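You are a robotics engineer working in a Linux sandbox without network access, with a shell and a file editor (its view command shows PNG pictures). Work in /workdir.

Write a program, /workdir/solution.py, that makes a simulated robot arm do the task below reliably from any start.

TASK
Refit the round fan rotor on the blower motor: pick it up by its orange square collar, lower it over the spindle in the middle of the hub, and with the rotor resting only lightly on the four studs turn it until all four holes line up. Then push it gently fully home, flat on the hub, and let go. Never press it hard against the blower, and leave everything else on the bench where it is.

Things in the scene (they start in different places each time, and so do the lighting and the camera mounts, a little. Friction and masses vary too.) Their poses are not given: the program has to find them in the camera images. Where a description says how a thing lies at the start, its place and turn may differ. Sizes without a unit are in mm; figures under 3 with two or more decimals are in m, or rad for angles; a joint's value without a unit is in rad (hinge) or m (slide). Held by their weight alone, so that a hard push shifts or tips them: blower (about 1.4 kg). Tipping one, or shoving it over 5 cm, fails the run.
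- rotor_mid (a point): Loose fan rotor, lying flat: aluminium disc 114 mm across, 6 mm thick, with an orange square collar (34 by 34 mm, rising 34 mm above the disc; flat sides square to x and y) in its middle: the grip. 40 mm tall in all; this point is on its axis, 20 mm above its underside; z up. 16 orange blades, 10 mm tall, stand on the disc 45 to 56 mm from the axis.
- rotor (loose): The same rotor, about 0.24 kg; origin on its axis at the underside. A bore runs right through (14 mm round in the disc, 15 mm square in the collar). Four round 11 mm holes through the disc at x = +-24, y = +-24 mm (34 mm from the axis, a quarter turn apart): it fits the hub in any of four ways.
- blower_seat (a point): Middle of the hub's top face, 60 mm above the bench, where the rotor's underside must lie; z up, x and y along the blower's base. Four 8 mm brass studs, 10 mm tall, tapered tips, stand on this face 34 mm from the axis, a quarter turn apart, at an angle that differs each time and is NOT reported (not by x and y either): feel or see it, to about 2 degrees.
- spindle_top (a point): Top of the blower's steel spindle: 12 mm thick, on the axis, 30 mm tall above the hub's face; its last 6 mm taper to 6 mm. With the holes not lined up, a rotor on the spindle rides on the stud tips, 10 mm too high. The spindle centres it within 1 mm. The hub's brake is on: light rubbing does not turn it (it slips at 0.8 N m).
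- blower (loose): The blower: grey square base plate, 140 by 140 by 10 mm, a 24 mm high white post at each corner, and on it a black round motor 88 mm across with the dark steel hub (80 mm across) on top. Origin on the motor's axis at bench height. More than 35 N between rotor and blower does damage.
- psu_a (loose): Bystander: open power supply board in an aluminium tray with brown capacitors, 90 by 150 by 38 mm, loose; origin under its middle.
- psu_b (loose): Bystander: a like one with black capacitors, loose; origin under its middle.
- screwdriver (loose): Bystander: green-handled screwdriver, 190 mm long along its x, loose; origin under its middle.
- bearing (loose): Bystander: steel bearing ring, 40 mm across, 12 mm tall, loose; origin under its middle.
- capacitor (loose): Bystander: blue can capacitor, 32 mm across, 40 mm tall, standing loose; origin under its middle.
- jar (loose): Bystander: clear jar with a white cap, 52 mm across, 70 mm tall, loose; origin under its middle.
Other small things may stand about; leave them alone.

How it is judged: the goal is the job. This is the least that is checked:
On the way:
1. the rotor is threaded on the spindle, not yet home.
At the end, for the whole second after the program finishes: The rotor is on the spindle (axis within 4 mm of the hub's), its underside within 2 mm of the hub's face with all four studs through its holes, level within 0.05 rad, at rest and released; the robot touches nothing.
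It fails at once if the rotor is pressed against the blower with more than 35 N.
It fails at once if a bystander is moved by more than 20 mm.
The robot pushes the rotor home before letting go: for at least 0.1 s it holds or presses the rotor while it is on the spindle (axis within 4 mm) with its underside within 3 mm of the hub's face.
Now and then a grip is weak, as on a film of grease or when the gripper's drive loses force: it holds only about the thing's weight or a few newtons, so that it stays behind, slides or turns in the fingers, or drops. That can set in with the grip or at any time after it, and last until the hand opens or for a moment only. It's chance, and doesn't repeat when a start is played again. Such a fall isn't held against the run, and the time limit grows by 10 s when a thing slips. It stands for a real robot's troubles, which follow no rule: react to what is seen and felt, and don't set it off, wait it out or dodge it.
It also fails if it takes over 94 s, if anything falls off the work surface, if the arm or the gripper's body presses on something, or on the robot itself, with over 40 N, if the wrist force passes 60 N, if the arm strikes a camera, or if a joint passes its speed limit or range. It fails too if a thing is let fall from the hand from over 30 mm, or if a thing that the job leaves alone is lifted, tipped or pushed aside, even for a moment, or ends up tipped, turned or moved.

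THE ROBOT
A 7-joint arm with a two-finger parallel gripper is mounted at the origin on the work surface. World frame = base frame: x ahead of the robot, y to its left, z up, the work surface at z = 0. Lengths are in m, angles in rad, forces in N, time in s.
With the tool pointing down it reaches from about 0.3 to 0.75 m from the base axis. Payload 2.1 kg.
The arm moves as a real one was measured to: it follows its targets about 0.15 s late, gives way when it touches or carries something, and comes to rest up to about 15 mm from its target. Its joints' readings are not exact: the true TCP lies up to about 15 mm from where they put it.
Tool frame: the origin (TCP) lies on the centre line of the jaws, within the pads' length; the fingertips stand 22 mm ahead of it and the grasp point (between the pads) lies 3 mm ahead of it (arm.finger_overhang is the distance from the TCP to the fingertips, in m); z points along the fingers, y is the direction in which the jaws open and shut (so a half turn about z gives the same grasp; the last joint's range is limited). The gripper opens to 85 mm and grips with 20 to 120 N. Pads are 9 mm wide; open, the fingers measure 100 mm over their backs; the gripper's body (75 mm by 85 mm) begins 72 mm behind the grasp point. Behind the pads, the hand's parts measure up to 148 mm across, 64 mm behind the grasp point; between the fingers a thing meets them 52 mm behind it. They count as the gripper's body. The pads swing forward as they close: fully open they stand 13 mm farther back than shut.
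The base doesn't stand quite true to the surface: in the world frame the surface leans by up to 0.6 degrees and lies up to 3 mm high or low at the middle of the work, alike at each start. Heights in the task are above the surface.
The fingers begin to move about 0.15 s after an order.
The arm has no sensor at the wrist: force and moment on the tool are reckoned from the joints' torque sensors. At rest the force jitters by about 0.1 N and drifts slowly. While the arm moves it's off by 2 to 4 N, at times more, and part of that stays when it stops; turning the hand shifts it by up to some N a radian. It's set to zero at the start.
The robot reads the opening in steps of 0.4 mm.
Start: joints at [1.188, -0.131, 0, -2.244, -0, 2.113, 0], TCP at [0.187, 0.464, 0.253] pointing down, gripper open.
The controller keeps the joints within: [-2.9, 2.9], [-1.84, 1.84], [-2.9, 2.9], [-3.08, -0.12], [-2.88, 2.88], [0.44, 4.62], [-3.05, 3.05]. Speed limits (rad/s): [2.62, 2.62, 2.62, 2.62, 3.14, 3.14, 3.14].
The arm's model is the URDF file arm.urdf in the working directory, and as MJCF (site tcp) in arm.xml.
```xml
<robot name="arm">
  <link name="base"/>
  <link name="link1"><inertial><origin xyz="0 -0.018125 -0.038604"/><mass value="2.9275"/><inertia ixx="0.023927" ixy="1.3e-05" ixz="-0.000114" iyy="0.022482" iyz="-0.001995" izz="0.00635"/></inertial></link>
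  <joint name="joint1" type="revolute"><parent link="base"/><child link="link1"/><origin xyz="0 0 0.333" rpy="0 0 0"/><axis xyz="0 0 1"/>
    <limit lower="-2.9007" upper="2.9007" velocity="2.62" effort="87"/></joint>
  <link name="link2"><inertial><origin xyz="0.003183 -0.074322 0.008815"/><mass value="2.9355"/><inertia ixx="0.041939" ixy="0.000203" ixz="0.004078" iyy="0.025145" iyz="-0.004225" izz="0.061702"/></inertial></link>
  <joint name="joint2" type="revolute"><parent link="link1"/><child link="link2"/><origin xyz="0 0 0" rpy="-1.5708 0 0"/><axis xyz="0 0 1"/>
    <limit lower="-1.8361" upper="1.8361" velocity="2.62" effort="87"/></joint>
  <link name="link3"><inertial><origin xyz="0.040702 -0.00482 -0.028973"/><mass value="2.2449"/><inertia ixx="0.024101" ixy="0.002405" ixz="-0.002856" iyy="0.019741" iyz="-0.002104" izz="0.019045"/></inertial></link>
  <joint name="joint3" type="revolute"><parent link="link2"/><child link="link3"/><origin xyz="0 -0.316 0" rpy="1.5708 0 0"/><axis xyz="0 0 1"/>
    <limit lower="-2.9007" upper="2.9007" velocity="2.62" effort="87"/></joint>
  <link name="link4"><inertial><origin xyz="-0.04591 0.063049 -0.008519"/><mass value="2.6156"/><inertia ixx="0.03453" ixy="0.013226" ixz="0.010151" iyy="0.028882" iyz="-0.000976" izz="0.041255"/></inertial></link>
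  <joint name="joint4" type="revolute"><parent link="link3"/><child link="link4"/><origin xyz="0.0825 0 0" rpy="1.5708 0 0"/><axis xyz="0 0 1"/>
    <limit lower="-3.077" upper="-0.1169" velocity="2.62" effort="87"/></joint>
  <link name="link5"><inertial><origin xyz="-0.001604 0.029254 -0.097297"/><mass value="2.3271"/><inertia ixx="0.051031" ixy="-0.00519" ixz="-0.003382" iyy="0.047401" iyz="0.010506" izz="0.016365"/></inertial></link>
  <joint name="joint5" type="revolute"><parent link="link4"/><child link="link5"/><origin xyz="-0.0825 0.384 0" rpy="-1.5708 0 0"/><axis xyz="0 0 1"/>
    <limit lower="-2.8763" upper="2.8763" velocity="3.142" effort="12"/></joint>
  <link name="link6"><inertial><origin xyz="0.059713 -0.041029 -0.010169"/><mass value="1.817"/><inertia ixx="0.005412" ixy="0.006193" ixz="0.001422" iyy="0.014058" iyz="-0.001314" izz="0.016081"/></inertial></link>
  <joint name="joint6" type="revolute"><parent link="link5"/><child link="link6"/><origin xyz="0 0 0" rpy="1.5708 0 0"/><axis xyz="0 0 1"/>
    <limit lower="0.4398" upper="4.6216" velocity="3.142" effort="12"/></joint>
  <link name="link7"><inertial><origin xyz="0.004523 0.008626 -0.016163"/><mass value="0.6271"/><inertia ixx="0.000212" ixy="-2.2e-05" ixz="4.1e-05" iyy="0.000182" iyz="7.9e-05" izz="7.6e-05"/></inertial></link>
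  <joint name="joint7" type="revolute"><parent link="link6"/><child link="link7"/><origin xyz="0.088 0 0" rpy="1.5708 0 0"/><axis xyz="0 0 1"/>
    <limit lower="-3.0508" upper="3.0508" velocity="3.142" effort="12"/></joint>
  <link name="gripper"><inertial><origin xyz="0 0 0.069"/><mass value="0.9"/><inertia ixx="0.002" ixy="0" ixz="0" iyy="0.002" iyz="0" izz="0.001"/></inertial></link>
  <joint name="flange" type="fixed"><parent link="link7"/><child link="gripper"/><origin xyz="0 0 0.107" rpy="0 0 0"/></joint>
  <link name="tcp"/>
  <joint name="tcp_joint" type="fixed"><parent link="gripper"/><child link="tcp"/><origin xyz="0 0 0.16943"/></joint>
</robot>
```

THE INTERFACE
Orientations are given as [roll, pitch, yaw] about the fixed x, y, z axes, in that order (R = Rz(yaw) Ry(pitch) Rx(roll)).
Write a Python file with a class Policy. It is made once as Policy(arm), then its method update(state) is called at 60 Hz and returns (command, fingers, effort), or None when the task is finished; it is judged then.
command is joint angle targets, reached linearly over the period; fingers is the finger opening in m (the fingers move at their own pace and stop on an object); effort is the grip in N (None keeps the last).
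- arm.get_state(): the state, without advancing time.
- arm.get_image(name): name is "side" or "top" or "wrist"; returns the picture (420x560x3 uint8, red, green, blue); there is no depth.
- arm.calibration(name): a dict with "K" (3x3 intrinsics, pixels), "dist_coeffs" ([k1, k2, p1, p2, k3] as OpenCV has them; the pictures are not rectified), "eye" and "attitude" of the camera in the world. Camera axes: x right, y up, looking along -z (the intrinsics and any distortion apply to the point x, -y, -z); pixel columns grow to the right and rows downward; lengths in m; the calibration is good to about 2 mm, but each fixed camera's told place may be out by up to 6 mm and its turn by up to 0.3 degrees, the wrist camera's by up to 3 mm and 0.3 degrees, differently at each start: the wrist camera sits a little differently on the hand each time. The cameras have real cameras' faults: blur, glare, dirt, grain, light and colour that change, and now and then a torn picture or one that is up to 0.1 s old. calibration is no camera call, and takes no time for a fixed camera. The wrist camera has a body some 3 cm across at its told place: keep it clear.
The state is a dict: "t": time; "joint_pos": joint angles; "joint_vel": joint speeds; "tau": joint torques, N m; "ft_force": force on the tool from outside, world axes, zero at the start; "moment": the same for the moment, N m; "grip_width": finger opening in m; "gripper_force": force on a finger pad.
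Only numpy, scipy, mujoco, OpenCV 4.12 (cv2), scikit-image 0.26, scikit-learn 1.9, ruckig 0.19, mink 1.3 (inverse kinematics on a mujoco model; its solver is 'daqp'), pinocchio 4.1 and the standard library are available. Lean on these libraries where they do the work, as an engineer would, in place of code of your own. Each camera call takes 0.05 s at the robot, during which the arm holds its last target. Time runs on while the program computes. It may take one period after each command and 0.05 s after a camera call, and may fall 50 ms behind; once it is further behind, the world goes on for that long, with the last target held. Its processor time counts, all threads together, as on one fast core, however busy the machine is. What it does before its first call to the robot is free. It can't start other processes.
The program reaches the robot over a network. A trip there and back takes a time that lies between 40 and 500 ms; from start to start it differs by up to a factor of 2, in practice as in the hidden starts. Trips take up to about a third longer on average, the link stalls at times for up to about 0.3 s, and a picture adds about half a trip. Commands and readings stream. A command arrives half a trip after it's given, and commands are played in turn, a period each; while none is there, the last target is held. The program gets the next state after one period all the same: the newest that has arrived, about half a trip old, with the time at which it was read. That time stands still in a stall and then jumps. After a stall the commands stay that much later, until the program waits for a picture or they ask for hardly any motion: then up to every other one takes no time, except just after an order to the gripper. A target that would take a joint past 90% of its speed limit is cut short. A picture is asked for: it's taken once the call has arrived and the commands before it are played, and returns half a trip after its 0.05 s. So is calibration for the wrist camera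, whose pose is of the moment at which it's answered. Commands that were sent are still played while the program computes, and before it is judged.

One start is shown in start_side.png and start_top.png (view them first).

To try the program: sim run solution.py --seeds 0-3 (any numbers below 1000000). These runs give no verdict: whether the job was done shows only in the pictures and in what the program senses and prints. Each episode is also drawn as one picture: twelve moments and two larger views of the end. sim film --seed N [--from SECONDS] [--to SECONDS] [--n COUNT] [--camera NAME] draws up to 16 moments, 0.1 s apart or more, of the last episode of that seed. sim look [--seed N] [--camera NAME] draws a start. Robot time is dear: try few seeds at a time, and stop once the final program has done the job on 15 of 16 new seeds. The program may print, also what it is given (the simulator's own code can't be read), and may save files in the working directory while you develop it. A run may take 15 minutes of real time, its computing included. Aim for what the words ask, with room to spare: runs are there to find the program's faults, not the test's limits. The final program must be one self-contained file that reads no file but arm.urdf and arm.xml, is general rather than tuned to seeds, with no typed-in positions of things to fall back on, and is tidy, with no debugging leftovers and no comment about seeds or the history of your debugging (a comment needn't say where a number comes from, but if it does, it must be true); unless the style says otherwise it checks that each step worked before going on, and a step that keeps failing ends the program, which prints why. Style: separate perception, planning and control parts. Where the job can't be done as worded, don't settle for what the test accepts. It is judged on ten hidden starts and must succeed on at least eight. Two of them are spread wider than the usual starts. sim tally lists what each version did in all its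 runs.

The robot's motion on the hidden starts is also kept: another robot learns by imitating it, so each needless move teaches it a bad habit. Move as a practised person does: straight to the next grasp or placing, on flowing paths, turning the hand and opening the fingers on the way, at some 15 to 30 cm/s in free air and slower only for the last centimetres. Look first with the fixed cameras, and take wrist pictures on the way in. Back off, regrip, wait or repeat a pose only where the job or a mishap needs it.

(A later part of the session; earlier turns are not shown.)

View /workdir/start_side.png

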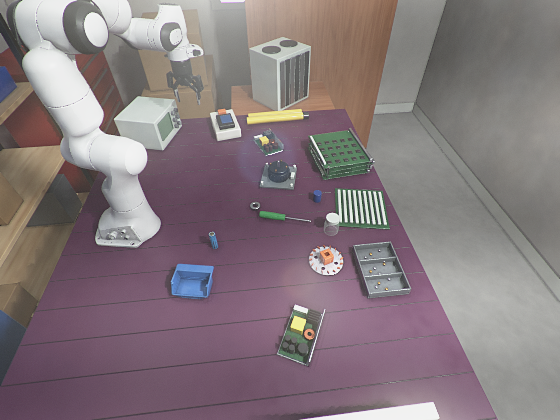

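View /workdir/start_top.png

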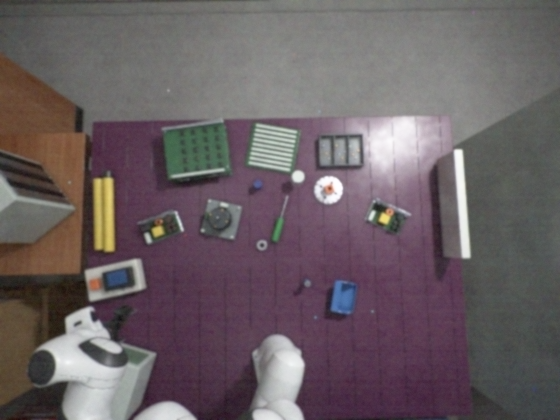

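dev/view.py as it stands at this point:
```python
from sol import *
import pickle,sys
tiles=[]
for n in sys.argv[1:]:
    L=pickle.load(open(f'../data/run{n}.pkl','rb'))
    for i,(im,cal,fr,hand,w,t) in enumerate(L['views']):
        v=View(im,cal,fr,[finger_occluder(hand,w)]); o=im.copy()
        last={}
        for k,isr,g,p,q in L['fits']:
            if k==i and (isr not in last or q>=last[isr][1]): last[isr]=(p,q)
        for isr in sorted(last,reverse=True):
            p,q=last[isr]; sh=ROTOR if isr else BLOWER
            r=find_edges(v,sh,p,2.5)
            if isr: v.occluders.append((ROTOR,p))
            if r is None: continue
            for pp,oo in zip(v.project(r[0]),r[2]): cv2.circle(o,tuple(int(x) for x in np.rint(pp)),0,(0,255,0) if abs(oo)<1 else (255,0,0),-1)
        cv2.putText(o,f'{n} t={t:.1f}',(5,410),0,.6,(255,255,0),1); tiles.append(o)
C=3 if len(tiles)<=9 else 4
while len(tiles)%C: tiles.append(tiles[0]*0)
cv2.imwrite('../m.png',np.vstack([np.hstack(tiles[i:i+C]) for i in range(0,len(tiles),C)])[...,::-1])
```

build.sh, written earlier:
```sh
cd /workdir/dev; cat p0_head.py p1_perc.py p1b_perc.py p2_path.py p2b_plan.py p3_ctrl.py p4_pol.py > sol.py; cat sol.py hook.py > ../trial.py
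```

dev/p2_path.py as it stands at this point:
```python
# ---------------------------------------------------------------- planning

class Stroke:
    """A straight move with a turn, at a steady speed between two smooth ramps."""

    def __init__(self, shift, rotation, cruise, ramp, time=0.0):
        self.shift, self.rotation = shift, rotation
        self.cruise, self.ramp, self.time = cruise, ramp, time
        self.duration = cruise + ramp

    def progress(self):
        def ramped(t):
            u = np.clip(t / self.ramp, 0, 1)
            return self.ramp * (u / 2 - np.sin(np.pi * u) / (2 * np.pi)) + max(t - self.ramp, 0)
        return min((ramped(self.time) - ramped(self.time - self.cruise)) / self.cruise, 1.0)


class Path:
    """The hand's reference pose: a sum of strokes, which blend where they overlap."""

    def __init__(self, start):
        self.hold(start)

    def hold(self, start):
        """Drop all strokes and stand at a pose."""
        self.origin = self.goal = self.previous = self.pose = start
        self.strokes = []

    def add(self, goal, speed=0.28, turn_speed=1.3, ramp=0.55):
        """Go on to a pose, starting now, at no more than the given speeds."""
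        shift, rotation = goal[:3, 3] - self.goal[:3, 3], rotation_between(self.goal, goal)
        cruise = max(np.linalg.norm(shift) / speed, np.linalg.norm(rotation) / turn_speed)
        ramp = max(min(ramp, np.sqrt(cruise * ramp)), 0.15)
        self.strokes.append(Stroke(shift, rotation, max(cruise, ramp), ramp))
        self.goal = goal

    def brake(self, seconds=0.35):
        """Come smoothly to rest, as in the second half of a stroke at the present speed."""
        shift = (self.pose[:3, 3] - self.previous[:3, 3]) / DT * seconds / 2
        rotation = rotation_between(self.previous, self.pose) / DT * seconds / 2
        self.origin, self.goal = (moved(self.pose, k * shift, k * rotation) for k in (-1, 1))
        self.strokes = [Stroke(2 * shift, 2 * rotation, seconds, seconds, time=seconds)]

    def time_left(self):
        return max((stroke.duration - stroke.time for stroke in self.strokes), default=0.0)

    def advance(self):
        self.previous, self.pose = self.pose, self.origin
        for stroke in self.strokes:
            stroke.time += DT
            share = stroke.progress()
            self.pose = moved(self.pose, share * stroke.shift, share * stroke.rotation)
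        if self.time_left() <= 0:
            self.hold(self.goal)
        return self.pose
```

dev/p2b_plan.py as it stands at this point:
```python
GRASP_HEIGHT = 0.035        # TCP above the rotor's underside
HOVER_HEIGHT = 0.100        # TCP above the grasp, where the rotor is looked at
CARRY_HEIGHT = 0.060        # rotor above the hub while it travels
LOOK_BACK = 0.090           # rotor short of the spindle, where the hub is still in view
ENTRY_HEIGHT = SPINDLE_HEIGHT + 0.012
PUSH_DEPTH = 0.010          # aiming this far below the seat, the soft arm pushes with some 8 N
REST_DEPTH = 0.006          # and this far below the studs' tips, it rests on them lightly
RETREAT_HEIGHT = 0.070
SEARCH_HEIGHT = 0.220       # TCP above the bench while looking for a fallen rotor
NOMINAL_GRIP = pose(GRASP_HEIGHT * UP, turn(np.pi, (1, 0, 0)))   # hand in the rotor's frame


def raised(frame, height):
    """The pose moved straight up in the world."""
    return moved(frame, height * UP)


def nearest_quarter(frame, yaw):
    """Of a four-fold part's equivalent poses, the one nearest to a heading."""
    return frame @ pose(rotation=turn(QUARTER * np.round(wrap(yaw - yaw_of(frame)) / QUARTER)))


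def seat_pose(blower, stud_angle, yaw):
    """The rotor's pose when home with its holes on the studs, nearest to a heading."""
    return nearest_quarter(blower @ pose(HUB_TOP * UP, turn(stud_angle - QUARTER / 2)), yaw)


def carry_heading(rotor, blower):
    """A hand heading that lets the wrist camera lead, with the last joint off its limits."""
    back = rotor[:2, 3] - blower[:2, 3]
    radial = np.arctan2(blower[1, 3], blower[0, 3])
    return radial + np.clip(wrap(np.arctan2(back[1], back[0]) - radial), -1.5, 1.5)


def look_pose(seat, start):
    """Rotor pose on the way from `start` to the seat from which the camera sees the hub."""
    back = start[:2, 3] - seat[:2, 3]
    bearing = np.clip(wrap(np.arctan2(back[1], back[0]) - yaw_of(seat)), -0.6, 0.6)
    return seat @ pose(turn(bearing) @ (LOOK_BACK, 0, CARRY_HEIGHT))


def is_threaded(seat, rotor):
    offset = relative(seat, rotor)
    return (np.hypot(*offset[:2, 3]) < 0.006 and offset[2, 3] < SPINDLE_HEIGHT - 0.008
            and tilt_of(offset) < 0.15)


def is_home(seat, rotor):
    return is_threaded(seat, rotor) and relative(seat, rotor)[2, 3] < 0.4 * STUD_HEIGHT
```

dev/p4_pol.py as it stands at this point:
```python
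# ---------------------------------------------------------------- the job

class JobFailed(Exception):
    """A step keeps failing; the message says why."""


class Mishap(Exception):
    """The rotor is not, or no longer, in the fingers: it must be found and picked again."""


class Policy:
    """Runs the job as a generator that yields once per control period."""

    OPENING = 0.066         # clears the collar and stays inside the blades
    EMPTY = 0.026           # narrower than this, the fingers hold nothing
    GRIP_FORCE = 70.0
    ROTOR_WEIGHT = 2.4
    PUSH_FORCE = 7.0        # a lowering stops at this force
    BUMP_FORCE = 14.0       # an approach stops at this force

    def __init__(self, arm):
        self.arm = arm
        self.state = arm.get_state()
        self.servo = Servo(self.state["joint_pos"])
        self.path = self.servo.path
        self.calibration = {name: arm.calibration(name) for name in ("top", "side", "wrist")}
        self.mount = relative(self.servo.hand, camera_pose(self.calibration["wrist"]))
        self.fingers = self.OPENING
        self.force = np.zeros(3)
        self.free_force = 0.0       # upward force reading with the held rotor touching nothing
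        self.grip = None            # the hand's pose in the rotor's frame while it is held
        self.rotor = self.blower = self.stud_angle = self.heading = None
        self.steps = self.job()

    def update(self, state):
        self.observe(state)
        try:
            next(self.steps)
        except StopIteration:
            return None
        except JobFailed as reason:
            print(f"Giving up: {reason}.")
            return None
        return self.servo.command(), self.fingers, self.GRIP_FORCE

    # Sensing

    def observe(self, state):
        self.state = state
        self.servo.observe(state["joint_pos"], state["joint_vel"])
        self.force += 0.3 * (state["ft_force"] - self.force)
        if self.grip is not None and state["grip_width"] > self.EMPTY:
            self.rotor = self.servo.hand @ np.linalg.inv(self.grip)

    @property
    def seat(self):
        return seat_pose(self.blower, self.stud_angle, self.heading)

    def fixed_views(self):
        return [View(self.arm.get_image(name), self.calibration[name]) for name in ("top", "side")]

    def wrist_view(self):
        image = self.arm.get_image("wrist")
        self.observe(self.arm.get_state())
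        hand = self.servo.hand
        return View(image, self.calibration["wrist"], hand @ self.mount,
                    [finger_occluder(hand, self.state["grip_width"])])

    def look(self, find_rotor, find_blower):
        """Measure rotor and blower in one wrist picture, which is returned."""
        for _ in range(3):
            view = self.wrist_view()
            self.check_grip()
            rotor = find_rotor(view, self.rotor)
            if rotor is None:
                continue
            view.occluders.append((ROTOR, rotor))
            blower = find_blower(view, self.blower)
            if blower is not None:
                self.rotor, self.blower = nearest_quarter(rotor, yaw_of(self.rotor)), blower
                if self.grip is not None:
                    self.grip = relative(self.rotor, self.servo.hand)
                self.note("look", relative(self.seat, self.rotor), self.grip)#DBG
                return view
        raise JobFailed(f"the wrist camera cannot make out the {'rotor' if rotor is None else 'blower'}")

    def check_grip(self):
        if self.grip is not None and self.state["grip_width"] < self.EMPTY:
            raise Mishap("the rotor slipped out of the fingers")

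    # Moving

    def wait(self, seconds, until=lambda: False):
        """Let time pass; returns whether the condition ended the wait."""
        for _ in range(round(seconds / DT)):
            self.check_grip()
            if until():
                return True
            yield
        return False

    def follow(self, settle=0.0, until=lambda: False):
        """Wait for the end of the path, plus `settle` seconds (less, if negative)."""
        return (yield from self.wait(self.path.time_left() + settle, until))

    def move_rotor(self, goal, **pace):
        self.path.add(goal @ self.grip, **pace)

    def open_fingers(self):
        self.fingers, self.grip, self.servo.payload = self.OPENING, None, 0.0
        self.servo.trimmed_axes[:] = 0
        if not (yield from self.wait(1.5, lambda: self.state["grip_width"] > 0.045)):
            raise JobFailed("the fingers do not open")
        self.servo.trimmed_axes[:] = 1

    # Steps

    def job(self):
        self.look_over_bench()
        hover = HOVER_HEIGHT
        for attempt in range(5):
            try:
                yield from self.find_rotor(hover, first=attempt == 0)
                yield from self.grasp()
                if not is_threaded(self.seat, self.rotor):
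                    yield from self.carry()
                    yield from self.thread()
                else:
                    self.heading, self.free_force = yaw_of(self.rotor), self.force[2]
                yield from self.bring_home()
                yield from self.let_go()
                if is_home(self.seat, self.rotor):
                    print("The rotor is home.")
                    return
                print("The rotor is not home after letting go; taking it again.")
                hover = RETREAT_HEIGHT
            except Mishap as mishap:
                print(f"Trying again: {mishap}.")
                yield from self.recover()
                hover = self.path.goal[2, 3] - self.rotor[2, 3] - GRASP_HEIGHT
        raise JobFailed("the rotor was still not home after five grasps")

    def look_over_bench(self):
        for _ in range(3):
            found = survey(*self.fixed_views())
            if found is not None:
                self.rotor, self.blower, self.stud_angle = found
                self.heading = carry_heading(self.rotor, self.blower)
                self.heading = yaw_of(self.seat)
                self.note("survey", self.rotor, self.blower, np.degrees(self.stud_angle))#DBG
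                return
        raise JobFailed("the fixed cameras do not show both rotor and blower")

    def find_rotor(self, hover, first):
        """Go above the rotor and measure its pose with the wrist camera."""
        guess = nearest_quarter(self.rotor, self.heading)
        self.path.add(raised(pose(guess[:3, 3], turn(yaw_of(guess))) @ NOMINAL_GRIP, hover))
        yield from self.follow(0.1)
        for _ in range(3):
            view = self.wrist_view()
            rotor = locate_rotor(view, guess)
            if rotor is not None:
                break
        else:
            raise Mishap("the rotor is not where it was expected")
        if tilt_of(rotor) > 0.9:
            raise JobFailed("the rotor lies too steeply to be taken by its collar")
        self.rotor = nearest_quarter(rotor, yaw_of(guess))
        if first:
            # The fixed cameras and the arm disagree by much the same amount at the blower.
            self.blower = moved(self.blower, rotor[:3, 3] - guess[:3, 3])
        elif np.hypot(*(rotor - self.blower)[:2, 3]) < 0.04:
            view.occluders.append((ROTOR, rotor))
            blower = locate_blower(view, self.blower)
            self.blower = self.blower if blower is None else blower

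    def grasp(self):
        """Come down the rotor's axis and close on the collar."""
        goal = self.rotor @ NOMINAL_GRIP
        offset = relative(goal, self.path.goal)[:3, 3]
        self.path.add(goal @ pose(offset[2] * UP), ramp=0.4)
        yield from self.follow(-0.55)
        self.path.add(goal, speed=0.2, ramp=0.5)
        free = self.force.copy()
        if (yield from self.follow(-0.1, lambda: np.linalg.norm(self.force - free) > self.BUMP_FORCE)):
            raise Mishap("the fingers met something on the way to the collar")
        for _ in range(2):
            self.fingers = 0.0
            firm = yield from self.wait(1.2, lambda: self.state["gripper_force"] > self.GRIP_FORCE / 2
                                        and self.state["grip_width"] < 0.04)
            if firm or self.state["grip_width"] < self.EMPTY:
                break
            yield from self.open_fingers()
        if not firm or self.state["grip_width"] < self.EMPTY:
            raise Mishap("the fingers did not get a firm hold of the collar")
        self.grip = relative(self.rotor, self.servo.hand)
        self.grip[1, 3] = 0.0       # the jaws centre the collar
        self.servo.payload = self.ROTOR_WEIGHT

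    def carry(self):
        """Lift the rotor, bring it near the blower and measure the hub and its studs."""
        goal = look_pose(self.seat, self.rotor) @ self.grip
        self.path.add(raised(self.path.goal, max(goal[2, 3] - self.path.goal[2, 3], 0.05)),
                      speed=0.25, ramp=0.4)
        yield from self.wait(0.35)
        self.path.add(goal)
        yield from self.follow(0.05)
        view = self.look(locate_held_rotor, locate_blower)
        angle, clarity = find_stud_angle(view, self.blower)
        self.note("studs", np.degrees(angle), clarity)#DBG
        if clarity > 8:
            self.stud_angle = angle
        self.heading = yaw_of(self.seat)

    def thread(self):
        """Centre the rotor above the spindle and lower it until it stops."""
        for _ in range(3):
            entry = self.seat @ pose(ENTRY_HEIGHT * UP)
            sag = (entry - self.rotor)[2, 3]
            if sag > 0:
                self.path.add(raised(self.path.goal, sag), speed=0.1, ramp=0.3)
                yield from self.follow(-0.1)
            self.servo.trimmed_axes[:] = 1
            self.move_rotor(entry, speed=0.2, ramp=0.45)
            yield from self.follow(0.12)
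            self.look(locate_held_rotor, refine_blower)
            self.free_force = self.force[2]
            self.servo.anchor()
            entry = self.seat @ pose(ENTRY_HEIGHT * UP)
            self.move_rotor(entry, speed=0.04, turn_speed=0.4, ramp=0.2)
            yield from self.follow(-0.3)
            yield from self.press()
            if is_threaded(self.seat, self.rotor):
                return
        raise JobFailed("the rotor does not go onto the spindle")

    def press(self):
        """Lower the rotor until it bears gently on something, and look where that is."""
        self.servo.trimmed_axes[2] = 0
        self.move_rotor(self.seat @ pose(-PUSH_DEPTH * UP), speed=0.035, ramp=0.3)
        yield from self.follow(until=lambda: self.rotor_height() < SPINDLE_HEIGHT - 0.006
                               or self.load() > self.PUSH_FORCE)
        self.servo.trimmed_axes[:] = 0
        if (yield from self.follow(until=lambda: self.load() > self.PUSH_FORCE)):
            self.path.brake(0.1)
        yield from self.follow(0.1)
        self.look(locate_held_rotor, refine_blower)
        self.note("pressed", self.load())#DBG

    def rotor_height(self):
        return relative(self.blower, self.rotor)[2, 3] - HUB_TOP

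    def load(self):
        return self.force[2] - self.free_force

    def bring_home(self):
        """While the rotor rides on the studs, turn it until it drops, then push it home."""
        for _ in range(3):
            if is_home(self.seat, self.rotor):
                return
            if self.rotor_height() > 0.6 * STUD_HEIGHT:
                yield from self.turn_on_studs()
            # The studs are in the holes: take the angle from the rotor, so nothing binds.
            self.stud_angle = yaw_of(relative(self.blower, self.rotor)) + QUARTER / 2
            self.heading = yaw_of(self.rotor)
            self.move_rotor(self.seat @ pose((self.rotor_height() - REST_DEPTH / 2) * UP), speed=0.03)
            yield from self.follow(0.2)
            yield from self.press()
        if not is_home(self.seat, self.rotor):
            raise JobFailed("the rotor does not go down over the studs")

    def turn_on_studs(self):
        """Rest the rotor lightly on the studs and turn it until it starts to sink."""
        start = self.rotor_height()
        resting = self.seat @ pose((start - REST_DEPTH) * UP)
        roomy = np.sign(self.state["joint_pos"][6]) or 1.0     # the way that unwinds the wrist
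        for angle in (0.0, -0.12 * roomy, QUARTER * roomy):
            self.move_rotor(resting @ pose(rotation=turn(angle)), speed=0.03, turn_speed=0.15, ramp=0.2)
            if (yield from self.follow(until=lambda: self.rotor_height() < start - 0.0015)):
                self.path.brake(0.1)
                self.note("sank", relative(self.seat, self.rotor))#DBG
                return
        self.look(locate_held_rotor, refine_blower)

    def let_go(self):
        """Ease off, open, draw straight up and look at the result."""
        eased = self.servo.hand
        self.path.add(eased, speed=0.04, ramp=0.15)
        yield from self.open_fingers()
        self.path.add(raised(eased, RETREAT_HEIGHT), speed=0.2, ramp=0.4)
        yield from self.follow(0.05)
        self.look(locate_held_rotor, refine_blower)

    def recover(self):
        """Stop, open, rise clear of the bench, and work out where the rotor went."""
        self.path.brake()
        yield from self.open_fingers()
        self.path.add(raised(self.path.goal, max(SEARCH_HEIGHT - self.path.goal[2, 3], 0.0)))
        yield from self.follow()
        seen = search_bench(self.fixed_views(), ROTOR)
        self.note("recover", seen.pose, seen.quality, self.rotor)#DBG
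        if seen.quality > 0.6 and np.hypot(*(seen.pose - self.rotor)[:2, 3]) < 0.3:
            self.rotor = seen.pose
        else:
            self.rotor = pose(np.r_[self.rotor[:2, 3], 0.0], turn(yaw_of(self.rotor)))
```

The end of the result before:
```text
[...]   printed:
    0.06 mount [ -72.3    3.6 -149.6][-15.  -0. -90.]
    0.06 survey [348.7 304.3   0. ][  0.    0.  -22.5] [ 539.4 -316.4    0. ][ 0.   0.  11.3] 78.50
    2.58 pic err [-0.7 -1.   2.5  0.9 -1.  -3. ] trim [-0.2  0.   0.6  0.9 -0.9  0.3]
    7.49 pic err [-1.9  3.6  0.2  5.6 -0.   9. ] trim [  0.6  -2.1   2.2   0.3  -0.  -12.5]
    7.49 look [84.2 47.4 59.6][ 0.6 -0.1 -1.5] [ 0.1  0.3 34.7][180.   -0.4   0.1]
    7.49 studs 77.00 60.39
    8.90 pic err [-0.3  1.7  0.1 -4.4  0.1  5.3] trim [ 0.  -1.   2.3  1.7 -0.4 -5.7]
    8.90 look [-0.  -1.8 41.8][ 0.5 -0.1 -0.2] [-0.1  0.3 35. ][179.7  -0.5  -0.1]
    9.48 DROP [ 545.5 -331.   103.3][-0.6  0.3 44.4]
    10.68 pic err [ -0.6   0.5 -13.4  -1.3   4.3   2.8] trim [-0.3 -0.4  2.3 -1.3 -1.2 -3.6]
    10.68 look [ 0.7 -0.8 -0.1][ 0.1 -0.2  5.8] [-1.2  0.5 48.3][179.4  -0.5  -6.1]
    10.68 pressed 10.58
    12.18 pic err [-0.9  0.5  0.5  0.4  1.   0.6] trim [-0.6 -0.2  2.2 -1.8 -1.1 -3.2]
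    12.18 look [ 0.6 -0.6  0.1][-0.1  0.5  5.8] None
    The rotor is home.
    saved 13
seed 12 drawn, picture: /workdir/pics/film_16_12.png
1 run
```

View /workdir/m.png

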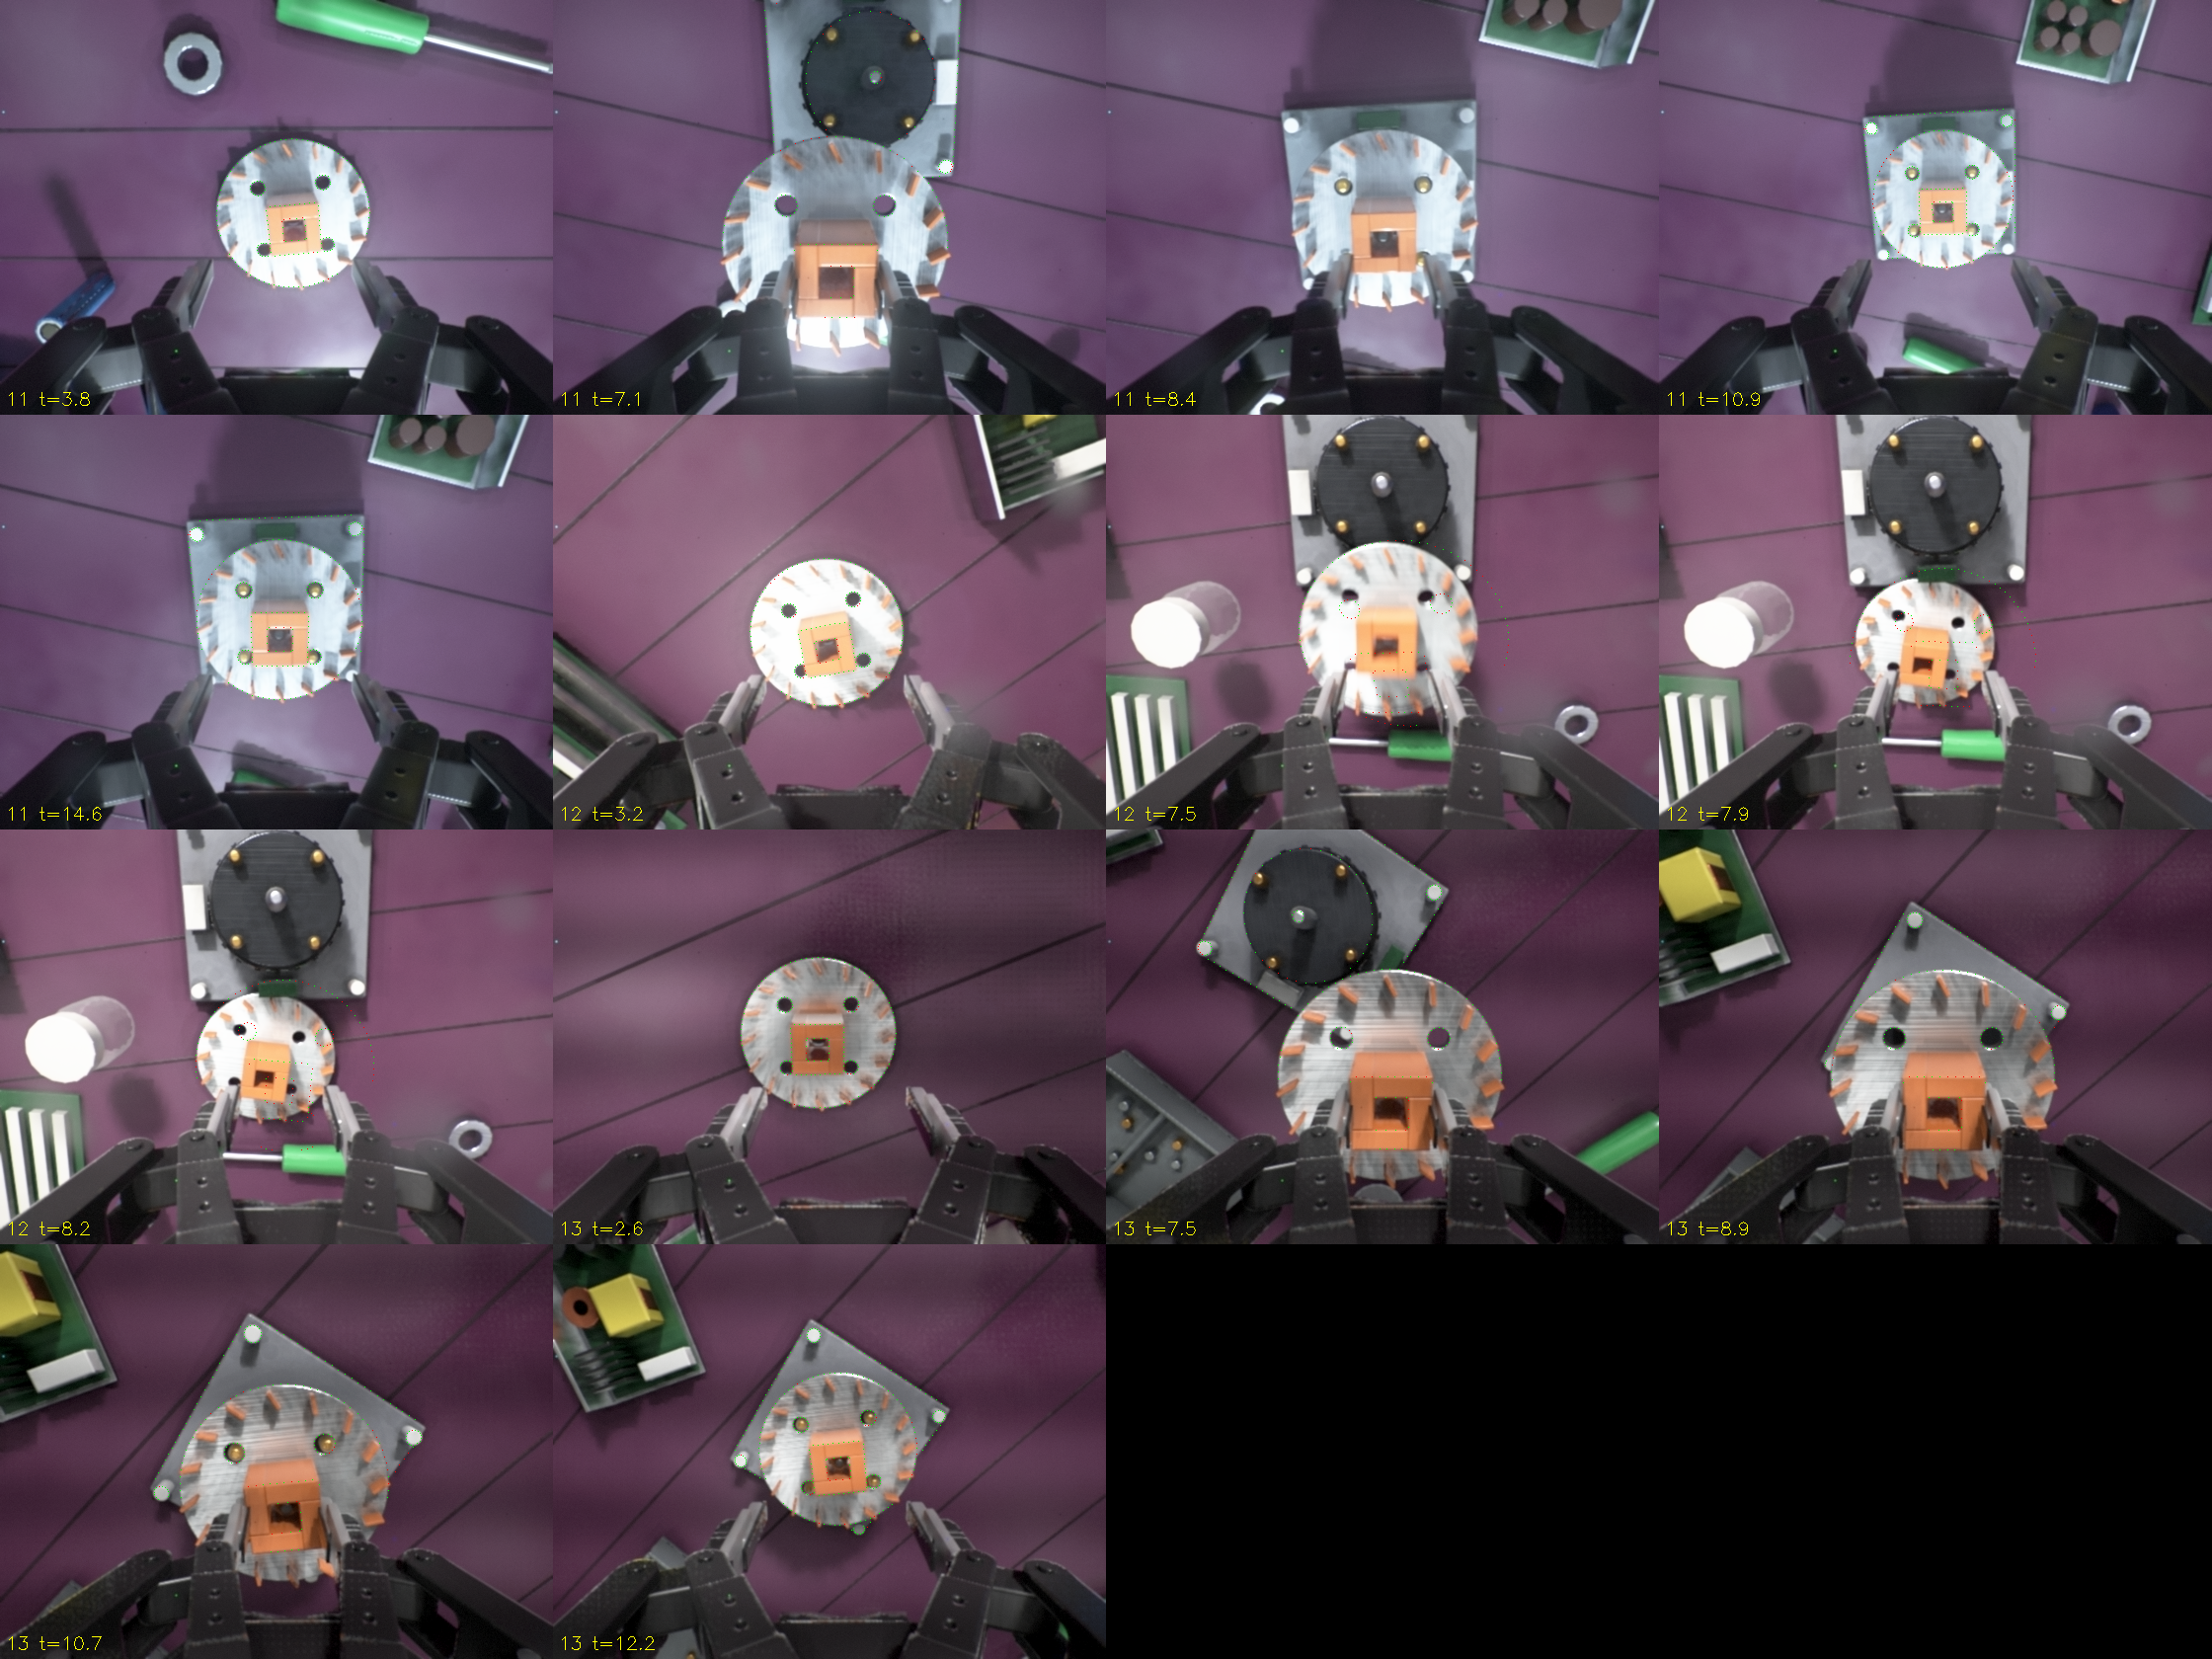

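```bash
cd /workdir/dev; python3 - <<'E'
def sub(f,*pairs):
    s=open(f).read()
    for a,b in pairs:
        assert a in s,(f,a); s=s.replace(a,b)
    open(f,'w').write(s)
sub('p2_path.py',('class Stroke:','''def azimuth(frame):
    return np.arctan2(frame[1, 3], frame[0, 3])


def hand_turn(start, goal):
    """Rotation vector between two hand poses, the way round that the last joint can go."""
    rotation = rotation_between(start, goal)
    first, last = (azimuth(p) + wrap(yaw_of(p) - azimuth(p)) for p in (start, goal))
    if abs(last - first - rotation[2]) > np.pi:
        rotation *= 1 - 2 * np.pi / np.linalg.norm(rotation)
    return rotation


class Stroke:'''),("rotation_between(self.goal, goal)\n        cruise","hand_turn(self.goal, goal)\n        cruise"))
s=open('p2b_plan.py').read()
a=s.index("def carry_heading"); b=s.index("def look_pose")
s=s[:a]+'''def limit_heading(yaw, place, limit):
    """The nearest heading that turns the last joint no more than `limit` at this place."""
    return azimuth(place) + np.clip(wrap(yaw - azimuth(place)), -limit, limit)


def carry_heading(rotor, blower):
    """A hand heading at which the wrist camera leads the way to the blower."""
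    back = rotor[:2, 3] - blower[:2, 3]
    return limit_heading(np.arctan2(back[1], back[0]), blower, 1.5)


def grasp_heading(rotor, hand, final_heading):
    """A heading on the way from the hand's present one to the final one."""
    lead = np.clip((yaw_of(hand) - final_heading) / 2, -QUARTER / 2, QUARTER / 2)
    return limit_heading(final_heading + lead, rotor, 2.0)


'''+s[b:].replace("-0.6, 0.6","-0.85, 0.85")
open('p2b_plan.py','w').write(s)
sub('p4_pol.py',("nearest_quarter(self.rotor, self.heading)","nearest_quarter(self.rotor, grasp_heading(self.rotor, self.path.goal, self.heading))"),
('''        raise JobFailed(f"the wrist camera cannot make out the {'rotor' if rotor is None else 'blower'}")
''','''        if rotor is None and self.state["gripper_force"] < self.GRIP_FORCE / 10:
            raise Mishap("the rotor is neither felt nor seen between the fingers")
        part = "rotor" if rotor is None else "blower"
        raise JobFailed(f"the wrist camera cannot make out the {part}")
'''),
('''                if not is_threaded(self.seat, self.rotor):
                    yield from self.carry()
                    yield from self.thread()
                else:
                    self.heading, self.free_force = yaw_of(self.rotor), self.force[2]
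                yield from self.bring_home()
''','''                if is_threaded(self.seat, self.rotor):
                    self.heading, self.free_force = yaw_of(self.rotor), self.force[2]
                    yield from self.bring_home()
                else:
                    yield from self.carry()
                    yield from self.thread()
                    if not is_home(self.seat, self.rotor):
                        yield from self.bring_home()
'''),
('''        for _ in range(3):
            if is_home(self.seat, self.rotor):
                return
            if self.rotor_height()''','''        for _ in range(3):
            if self.rotor_height()'''),
('''        if not is_home(self.seat, self.rotor):
            raise JobFailed("the rotor does not go down''','''            if is_home(self.seat, self.rotor):
                return
        raise JobFailed("the rotor does not go down'''),
("seen = search_bench(self.fixed_views(), ROTOR)","seen = best_of(search_bench([view], ROTOR) for view in self.fixed_views())"),("seen.quality > 0.6 ","seen.quality > 0.62 "))
E
cat >> hook.py <<'E'
_P1 = Policy
class Policy(_P1):
    weak = False
    def update(self, st):
        w = self.grip is not None and st['gripper_force'] < 40
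        if w != self.weak and self.grip is not None: self.note('WEAK' if w else 'firm', st['gripper_force'], st['grip_width'] * 1e3)
        self.weak = w
        return super().update(st)
E
sh build.sh; cd ..; (cat trial.py dev/faultC.py; echo 'TRIG=lambda s: len(_LOG["views"])==2; DUR=0.3') > trialC.py; sim run trialC.py --seeds 8,13 | grep -v -e 'pic err' -e '     fit'; cd dev; python3 view.py 14 15
```

View /workdir/m.png

```text
seed 8: ran (20.33 s, 0.28 s of it while the program computed)
  peaks (forces smoothed over 0.04 s; joint_speed as a share of its limit): {'wrist_N': 8.74, 'joint_speed': 0.43}
  printed:
    0.07 mount [ -72.3    3.6 -149.6][-15.  -0. -90.]
    0.07 survey [539.7 371.7   0. ][  0.    0.  -38.5] [ 514.2 -216.8    0. ][  0.    0.  -11.3] 48.50
    5.60 WEAK 24.19 33.12
    5.67 firm 75.97 30.91
    7.47 look [92.7 -3.8 56.7][ 0.9 -0.2 -4.9] [ 0.4  1.5 40. ][179.4  -0.4   0.2]
    7.47 studs 43.00 74.52
    7.47 DROP [ 530.3 -125.3  122.2][ 0.5  0.5 82.4]
    7.72 WEAK 39.25 32.38
    Trying again: the rotor slipped out of the fingers.
    9.22 mount [ -72.3    3.6 -149.6][-15.  -0. -90.]
    9.22 recover [ 543. -110.    0.][0. 0. 0.] 0.51 [ 529.5 -133.2  122.7][ 0.4  0.5 82.2]
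    14.15 look [94.3 -8.9 59.6][ 1.2 -0.4  0.2] [-5.6  2.  34.8][178.7  -0.5  -0.5]
    14.15 studs 43.00 75.41
    15.47 look [ 4.1 -0.2 43.4][ 0.  -0.2  0. ] [-5.6  2.  34.7][178.6  -0.3  -0.5]
    17.46 look [-0.6 -0.3  1.9][-0.1  0.  -0.1] [-5.5  2.  34.4][178.7  -0.1  -0.3]
    17.46 pressed 10.13
    18.98 look [-0.6  0.1  2.6][-0.3  1.   0.2] None
    The rotor is home.
    saved 15
seed 13: ran (14.62 s, 0.3 s of it while the program computed)
  peaks (forces smoothed over 0.04 s; joint_speed as a share of its limit): {'wrist_N': 7.82, 'joint_speed': 0.58}
  printed:
    0.07 mount [ -72.3    3.6 -149.6][-15.  -0. -90.]
    0.07 survey [ 496.3 -155.4    0. ][0. 0. 0.] [540.5 156.8   0. ][  0.    0.  -22.5] 87.00
    7.96 look [ 79.  -41.5  60.9][-0.2 -0.2 -0.1] [ 0.  -1.3 33.9][179.9   0.4   0.1]
    7.96 studs 88.50 59.10
    7.96 DROP [535.9  59.9 127.9][  0.2  -0.6 -71.1]
    8.32 WEAK 32.36 32.75
    8.36 firm 72.23 31.28
    9.35 look [ 1.7 -0.9 40.1][-0.3 -0.2  0.2] [-0.1 -1.3 34.2][-180.     0.3    0.1]
    11.57 look [ 0.9  0.4 -0.1][ 0.1 -0.3  0.3] [-0.  -1.2 34.3][179.9   0.6  -0.1]
    11.57 pressed 10.77
    13.20 look [0.7 0.1 0. ][-0.2 -0.4  0.3] None
    The rotor is home.
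    saved 14
seed 8 drawn, picture: /workdir/pics/film_18_8.png
seed 13 drawn, picture: /workdir/pics/film_18_13.png
2 run
```

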